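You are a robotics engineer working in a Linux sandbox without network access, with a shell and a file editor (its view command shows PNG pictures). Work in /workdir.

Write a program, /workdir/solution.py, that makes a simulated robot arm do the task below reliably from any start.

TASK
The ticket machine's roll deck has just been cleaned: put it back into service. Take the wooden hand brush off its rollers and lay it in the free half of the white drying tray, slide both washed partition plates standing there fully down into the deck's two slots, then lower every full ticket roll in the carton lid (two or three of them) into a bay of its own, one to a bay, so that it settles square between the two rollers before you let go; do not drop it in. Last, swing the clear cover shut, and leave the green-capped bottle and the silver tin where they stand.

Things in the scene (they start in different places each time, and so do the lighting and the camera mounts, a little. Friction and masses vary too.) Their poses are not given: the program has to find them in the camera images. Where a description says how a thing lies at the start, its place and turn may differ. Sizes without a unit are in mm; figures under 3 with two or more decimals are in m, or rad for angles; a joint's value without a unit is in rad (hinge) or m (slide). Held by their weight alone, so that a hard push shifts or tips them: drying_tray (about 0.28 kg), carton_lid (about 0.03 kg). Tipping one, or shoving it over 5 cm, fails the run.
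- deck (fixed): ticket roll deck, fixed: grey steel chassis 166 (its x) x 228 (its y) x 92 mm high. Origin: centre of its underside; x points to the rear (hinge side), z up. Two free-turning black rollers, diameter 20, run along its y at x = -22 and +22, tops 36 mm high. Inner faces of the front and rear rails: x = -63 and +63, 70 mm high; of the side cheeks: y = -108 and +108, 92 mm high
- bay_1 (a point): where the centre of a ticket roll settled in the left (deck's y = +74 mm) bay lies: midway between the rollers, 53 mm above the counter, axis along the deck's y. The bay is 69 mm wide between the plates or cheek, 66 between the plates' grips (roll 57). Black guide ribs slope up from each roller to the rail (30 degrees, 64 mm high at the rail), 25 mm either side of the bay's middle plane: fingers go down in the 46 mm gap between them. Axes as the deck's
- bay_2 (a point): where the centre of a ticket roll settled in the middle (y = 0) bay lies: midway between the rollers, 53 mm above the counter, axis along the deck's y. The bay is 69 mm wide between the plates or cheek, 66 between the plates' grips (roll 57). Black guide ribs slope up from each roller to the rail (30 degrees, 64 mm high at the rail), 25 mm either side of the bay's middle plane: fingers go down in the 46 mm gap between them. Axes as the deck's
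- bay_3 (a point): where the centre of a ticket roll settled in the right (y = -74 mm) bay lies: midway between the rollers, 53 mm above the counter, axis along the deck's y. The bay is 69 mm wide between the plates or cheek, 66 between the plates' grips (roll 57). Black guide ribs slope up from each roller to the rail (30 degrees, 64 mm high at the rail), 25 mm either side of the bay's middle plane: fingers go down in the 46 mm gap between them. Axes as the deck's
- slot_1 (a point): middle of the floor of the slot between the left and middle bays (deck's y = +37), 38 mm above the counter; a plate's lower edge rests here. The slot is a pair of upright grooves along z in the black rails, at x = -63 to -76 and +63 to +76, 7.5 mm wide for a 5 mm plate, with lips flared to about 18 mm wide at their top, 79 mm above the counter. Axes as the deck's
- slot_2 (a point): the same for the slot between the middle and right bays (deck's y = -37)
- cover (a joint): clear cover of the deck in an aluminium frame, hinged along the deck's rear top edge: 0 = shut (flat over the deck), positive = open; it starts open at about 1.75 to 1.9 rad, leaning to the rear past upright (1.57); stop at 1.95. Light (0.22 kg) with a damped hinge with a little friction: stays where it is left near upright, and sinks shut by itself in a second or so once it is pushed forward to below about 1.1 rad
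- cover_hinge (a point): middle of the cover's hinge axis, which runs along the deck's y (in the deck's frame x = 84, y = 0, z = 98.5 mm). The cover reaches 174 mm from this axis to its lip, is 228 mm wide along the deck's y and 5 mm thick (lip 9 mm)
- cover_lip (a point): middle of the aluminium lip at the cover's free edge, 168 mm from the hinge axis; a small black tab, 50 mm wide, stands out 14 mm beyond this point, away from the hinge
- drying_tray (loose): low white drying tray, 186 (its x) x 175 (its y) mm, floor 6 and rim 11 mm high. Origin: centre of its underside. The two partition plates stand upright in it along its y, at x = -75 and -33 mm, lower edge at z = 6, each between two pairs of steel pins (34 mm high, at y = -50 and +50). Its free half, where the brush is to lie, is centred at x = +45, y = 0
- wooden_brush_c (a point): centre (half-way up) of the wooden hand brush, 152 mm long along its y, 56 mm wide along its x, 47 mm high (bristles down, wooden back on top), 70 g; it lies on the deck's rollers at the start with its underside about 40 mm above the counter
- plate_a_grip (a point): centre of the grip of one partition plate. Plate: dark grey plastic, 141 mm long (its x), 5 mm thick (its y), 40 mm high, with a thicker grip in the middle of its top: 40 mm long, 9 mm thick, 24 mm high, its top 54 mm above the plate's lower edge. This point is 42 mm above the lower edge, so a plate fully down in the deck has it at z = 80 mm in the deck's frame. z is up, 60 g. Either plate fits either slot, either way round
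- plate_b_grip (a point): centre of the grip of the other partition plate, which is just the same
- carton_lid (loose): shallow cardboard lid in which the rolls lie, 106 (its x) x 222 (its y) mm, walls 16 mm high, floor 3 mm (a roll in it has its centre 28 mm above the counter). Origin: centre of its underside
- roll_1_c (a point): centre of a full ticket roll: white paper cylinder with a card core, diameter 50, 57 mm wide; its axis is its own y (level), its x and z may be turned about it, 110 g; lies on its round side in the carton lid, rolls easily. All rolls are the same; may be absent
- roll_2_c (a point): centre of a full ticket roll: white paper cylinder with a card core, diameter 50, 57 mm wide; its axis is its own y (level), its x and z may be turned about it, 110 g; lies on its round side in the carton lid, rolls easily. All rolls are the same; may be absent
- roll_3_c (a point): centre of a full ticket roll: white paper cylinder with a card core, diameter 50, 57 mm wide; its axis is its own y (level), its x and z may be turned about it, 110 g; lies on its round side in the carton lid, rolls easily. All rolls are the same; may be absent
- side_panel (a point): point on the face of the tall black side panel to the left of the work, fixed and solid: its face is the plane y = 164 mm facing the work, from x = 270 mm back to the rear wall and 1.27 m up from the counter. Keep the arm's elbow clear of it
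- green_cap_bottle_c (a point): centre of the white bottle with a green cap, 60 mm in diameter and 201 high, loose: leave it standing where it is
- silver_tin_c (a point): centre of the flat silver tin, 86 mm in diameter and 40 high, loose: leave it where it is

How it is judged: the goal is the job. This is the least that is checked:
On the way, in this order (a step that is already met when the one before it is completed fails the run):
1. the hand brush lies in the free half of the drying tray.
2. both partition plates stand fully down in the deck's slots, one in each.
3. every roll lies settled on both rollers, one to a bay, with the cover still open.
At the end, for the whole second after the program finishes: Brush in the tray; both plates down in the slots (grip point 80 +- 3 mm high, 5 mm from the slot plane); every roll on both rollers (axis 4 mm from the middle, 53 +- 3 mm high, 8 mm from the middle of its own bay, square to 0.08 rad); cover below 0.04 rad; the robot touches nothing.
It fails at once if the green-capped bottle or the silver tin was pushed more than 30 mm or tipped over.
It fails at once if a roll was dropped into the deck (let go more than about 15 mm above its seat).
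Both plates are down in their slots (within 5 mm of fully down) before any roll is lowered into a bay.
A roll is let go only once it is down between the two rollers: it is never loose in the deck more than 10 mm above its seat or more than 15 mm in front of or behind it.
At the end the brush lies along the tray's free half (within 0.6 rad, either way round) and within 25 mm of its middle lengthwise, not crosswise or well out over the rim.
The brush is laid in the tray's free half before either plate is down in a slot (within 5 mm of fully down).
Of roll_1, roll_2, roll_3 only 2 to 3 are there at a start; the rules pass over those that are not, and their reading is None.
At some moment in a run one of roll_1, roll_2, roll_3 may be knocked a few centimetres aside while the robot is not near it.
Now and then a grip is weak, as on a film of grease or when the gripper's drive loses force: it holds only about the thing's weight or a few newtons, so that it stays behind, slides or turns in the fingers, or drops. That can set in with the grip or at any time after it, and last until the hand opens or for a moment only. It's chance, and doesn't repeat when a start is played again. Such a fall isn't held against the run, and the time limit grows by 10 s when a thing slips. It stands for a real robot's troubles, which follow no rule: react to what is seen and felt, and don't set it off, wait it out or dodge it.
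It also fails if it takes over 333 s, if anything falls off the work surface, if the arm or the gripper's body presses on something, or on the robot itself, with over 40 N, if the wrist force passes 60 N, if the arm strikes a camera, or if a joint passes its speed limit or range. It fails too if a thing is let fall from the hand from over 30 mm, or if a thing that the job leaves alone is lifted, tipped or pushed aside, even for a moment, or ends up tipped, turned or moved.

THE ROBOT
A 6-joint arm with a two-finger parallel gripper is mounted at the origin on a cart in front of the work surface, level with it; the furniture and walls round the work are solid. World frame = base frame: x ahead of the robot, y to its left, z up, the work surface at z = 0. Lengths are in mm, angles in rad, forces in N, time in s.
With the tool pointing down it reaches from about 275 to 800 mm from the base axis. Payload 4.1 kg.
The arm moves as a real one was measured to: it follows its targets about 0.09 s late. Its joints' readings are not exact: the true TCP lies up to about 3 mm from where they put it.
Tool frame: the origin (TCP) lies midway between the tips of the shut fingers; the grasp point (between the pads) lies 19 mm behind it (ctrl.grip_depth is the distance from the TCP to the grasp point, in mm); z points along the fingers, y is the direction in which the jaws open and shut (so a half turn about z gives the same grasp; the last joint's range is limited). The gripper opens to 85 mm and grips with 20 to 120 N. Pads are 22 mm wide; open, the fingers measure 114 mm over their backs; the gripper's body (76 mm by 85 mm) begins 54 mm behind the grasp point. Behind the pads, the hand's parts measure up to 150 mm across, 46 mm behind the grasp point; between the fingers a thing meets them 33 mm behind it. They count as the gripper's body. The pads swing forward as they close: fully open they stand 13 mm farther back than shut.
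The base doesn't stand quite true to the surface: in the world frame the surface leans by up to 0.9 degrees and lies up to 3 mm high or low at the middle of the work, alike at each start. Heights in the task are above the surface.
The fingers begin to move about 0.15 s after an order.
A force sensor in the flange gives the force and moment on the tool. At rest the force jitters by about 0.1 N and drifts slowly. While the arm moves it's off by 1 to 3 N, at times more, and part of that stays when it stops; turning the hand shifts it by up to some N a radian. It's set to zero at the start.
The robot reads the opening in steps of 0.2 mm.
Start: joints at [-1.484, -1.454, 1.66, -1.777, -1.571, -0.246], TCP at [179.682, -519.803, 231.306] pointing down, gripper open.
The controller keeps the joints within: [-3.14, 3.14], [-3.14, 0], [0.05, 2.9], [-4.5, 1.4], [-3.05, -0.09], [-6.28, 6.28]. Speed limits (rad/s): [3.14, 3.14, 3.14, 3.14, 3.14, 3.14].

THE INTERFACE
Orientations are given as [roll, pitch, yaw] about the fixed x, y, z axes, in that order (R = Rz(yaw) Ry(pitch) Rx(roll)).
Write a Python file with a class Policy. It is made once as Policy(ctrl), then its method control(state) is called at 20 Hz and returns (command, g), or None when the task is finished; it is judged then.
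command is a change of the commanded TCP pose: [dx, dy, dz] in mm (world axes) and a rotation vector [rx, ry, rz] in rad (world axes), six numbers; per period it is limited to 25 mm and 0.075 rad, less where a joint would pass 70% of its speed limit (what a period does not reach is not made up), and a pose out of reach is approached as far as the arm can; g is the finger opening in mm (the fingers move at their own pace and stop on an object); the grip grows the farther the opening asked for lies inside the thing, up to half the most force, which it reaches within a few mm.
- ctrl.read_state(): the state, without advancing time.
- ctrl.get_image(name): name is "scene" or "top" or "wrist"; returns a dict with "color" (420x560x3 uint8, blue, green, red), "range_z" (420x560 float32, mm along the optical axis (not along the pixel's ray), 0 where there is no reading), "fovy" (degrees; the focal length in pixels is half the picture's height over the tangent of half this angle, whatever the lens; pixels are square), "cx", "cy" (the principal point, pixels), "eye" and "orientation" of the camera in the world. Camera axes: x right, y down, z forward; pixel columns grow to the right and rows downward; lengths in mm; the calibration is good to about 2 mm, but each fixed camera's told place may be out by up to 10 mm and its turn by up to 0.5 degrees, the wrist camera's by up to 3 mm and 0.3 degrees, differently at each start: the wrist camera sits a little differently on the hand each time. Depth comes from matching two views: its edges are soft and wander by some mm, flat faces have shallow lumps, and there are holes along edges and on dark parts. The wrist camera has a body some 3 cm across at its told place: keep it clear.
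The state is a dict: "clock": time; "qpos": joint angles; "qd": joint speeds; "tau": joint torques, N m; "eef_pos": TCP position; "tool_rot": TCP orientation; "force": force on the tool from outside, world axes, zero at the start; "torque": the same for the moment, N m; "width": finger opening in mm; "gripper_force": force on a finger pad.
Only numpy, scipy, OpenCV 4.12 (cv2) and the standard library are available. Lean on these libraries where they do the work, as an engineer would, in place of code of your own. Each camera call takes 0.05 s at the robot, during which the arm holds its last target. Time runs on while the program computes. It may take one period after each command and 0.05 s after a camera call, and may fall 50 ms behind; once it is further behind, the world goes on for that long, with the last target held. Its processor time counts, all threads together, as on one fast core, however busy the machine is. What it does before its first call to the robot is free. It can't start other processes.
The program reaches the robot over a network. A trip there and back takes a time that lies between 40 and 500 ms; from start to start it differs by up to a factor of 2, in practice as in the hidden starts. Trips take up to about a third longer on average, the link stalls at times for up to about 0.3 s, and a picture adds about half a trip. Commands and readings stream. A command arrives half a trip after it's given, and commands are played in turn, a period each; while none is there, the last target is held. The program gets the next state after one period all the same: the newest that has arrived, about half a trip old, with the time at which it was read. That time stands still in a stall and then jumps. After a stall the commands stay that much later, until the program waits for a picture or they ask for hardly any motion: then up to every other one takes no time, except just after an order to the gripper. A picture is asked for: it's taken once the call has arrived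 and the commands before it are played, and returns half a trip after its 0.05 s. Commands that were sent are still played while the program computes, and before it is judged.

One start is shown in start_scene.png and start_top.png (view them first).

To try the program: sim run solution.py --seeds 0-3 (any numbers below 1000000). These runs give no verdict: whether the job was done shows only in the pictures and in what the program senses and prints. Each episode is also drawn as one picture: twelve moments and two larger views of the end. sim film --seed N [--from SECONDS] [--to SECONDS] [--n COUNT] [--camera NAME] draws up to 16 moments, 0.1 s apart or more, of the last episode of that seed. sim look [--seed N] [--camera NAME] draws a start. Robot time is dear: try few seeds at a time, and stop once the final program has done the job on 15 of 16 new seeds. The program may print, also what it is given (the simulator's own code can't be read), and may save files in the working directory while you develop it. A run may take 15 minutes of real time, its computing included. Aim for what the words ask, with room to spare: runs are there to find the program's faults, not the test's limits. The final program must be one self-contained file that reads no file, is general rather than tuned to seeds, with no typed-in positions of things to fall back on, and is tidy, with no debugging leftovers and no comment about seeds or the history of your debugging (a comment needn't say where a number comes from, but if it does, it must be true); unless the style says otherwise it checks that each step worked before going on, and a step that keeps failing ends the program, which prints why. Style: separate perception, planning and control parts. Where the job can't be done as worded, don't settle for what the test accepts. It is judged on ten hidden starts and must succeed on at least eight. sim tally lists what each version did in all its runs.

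View /workdir/start_scene.png

View /workdir/start_top.png

```bash
cd /workdir; ls -la; sim --help; sim run --help; sim film --help; sim look --help; nproc; python3 -V
```

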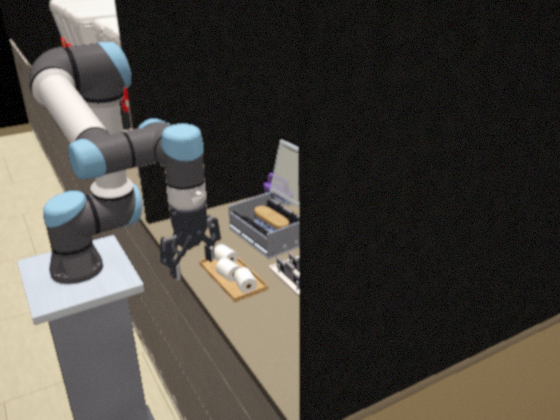

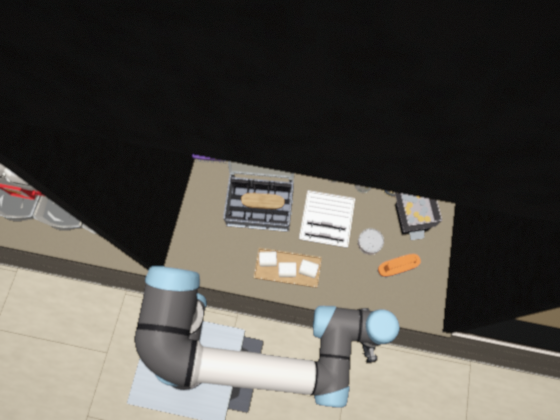

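```text
total 680
drwxr-xr-x  3 agent agent   4096 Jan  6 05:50 .
drwxr-xr-x 23 root  root    4096 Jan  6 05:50 ..
drwxr-xr-x  2 agent agent   4096 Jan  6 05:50 pics
-rw-r--r--  1 agent agent 411707 Jan  1  1970 start_scene.png
-rw-r--r--  1 agent agent 266338 Jan  1  1970 start_top.png
usage: sim [-h] {run,look,film,tally} ...

positional arguments:
  {run,look,film,tally}

options:
  -h, --help            show this help message and exit
usage: sim run [-h] [--seeds SEEDS] [--film] program

positional arguments:
  program

options:
  -h, --help     show this help message and exit
  --seeds SEEDS
  --film
usage: sim film [-h] [--seed SEED] [--from START] [--to STOP] [--n N]
                [--camera CAMERA]

options:
  -h, --help       show this help message and exit
  --seed SEED
  --from START
  --to STOP
  --n N
  --camera CAMERA
usage: sim look [-h] [--seed SEED] [--camera CAMERA]

options:
  -h, --help       show this help message and exit
  --seed SEED
  --camera CAMERA
4
Python 3.13.15
```

```bash
cd /workdir; ls pics; sim tally; for s in 0 1 2 3 4 5 6 7; do sim look --seed $s --camera top; done; sim look --seed 0; sim look --seed 0 --camera wrist; ls pics
```

```text
no runs yet
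picture: /workdir/pics/look_1.png
picture: /workdir/pics/look_2.png
picture: /workdir/pics/look_3.png
picture: /workdir/pics/look_4.png
picture: /workdir/pics/look_5.png
picture: /workdir/pics/look_6.png
picture: /workdir/pics/look_7.png
picture: /workdir/pics/look_8.png
picture: /workdir/pics/look_9.png
picture: /workdir/pics/look_10.png
look_1.png
look_10.png
look_2.png
look_3.png
look_4.png
look_5.png
look_6.png
look_7.png
look_8.png
look_9.png
```

```bash
cd /workdir; python3 -c "
import cv2,numpy as np
ims=[cv2.imread(f'pics/look_{i}.png') for i in range(1,11)]
print([i.shape for i in ims])
h,w=ims[0].shape[:2];s=w/560
c=[cv2.resize(i[int(120*s):int(350*s),int(140*s):int(480*s)],(680,460),interpolation=cv2.INTER_CUBIC) for i in ims[:8]]
cv2.imwrite('m.png',np.vstack([np.hstack(c[i:i+2]) for i in range(0,8,2)]))
"
```

View /workdir/m.png

View /workdir/pics/look_10.png

View /workdir/pics/look_9.png

```text
[(420, 560, 3), (420, 560, 3), (420, 560, 3), (420, 560, 3), (420, 560, 3), (420, 560, 3), (420, 560, 3), (420, 560, 3), (420, 560, 3), (420, 560, 3)]
```

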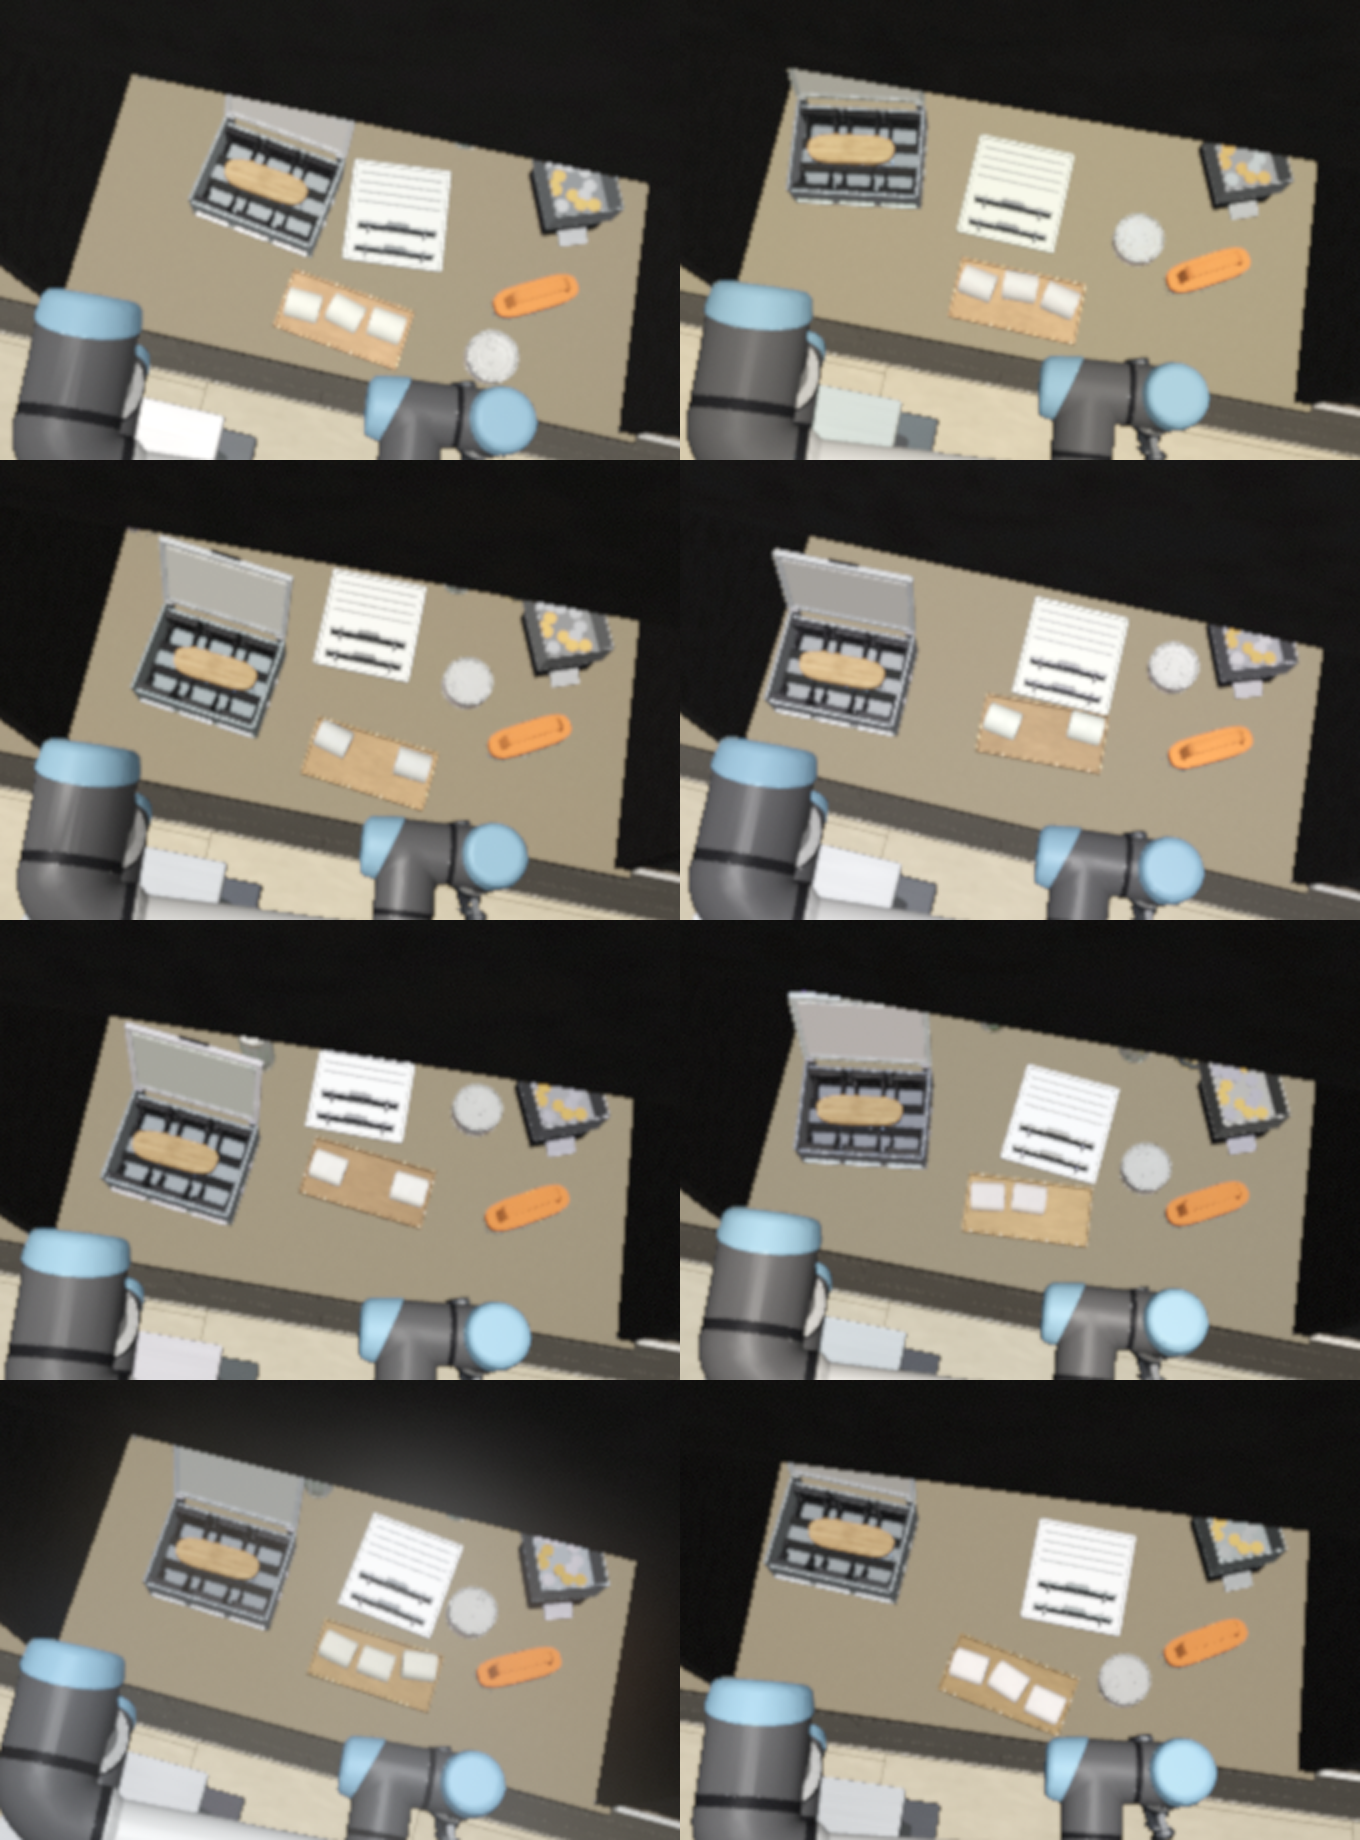

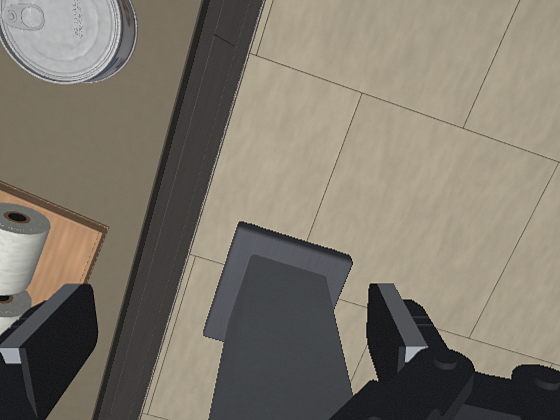

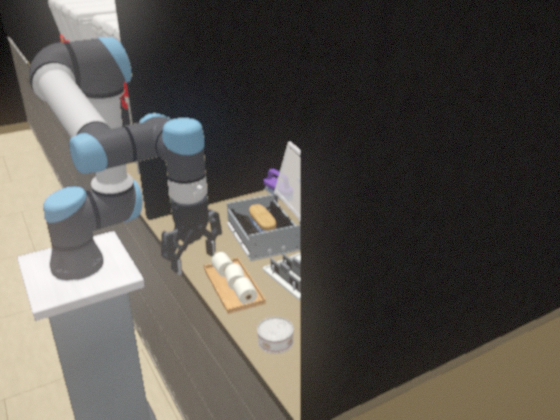

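```bash
cd /workdir; mkdir -p d; cat > probe0.py <<'E'
import numpy as np, pickle
class Policy:
    def __init__(s,c):
        s.c=c
        print([a for a in dir(c) if not a.startswith('_')], c.grip_depth)
    def control(s,st):
        print(st)
        o={n:s.c.get_image(n) for n in('scene','top','wrist')}
        for n in o: print(n,{k:v for k,v in o[n].items() if k not in('color','range_z')})
        o['st']=st
        print(s.c.read_state()['clock'])
        pickle.dump(o,open('d/p0.pkl','wb'))
        return None
E
sim run probe0.py --seeds 0; ls d
```

```text
seed 0: ran (2.22 s)
  peaks (forces smoothed over 0.04 s; joint_speed as a share of its limit): {'wrist_N': 0.02, 'joint_speed': 0.0}
  printed:
    ['MotionError', 'get_image', 'grip_depth', 'read_state'] 18.700000000000003
    {'clock': 0.0, 'qpos': array([-1.484112, -1.453512,  1.660032, -1.777296, -1.5708  , -0.246132]), 'qd': array([ 1.18836889e-03, -7.06167547e-04, -1.26581733e-03, -1.14714945e-03,
           -1.05199393e-03,  4.90559372e-05]), 'tau': array([-1.01845649e-01, -2.82157523e+01, -2.26186417e+01, -2.50523376e+00,
           -1.71287061e-02,  2.06359455e-03]), 'eef_pos': array([ 179.67507637, -519.79242016,  231.29665076]), 'tool_rot': array([-3.14159126e+00,  2.06091810e-05, -1.23798000e+00]), 'force': array([0., 0., 0.]), 'torque': array([-7.81701398e-05, -1.09987884e-03,  6.65328149e-04]), 'gripper_force': 0.0, 'width': 85.34}
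    scene {'fovy': 41.115776778345705, 'cx': 271.5071837014751, 'cy': 204.9213660001531, 'eye': array([ -161.41193948, -1495.24129129,   916.0055534 ]), 'orientation': array([-2.04692283,  0.02067184, -0.51173203])}
    top {'fovy': 46.418803585191434, 'cx': 291.3262459013836, 'cy': 204.25809073180187, 'eye': array([  41.849771  , -304.10796023, 1696.78502379]), 'orientation': array([-2.81130315, -0.00940869, -1.35376535])}
    wrist {'fovy': 49.70987179661067, 'cx': 283.64500302542297, 'cy': 204.74428580042147, 'eye': array([ 184.88601983, -588.74283801,  375.01786821]), 'orientation': array([ 2.86543386e+00, -1.04384733e-03, -2.80847247e+00])}
    0.85
1 run
p0.pkl
```

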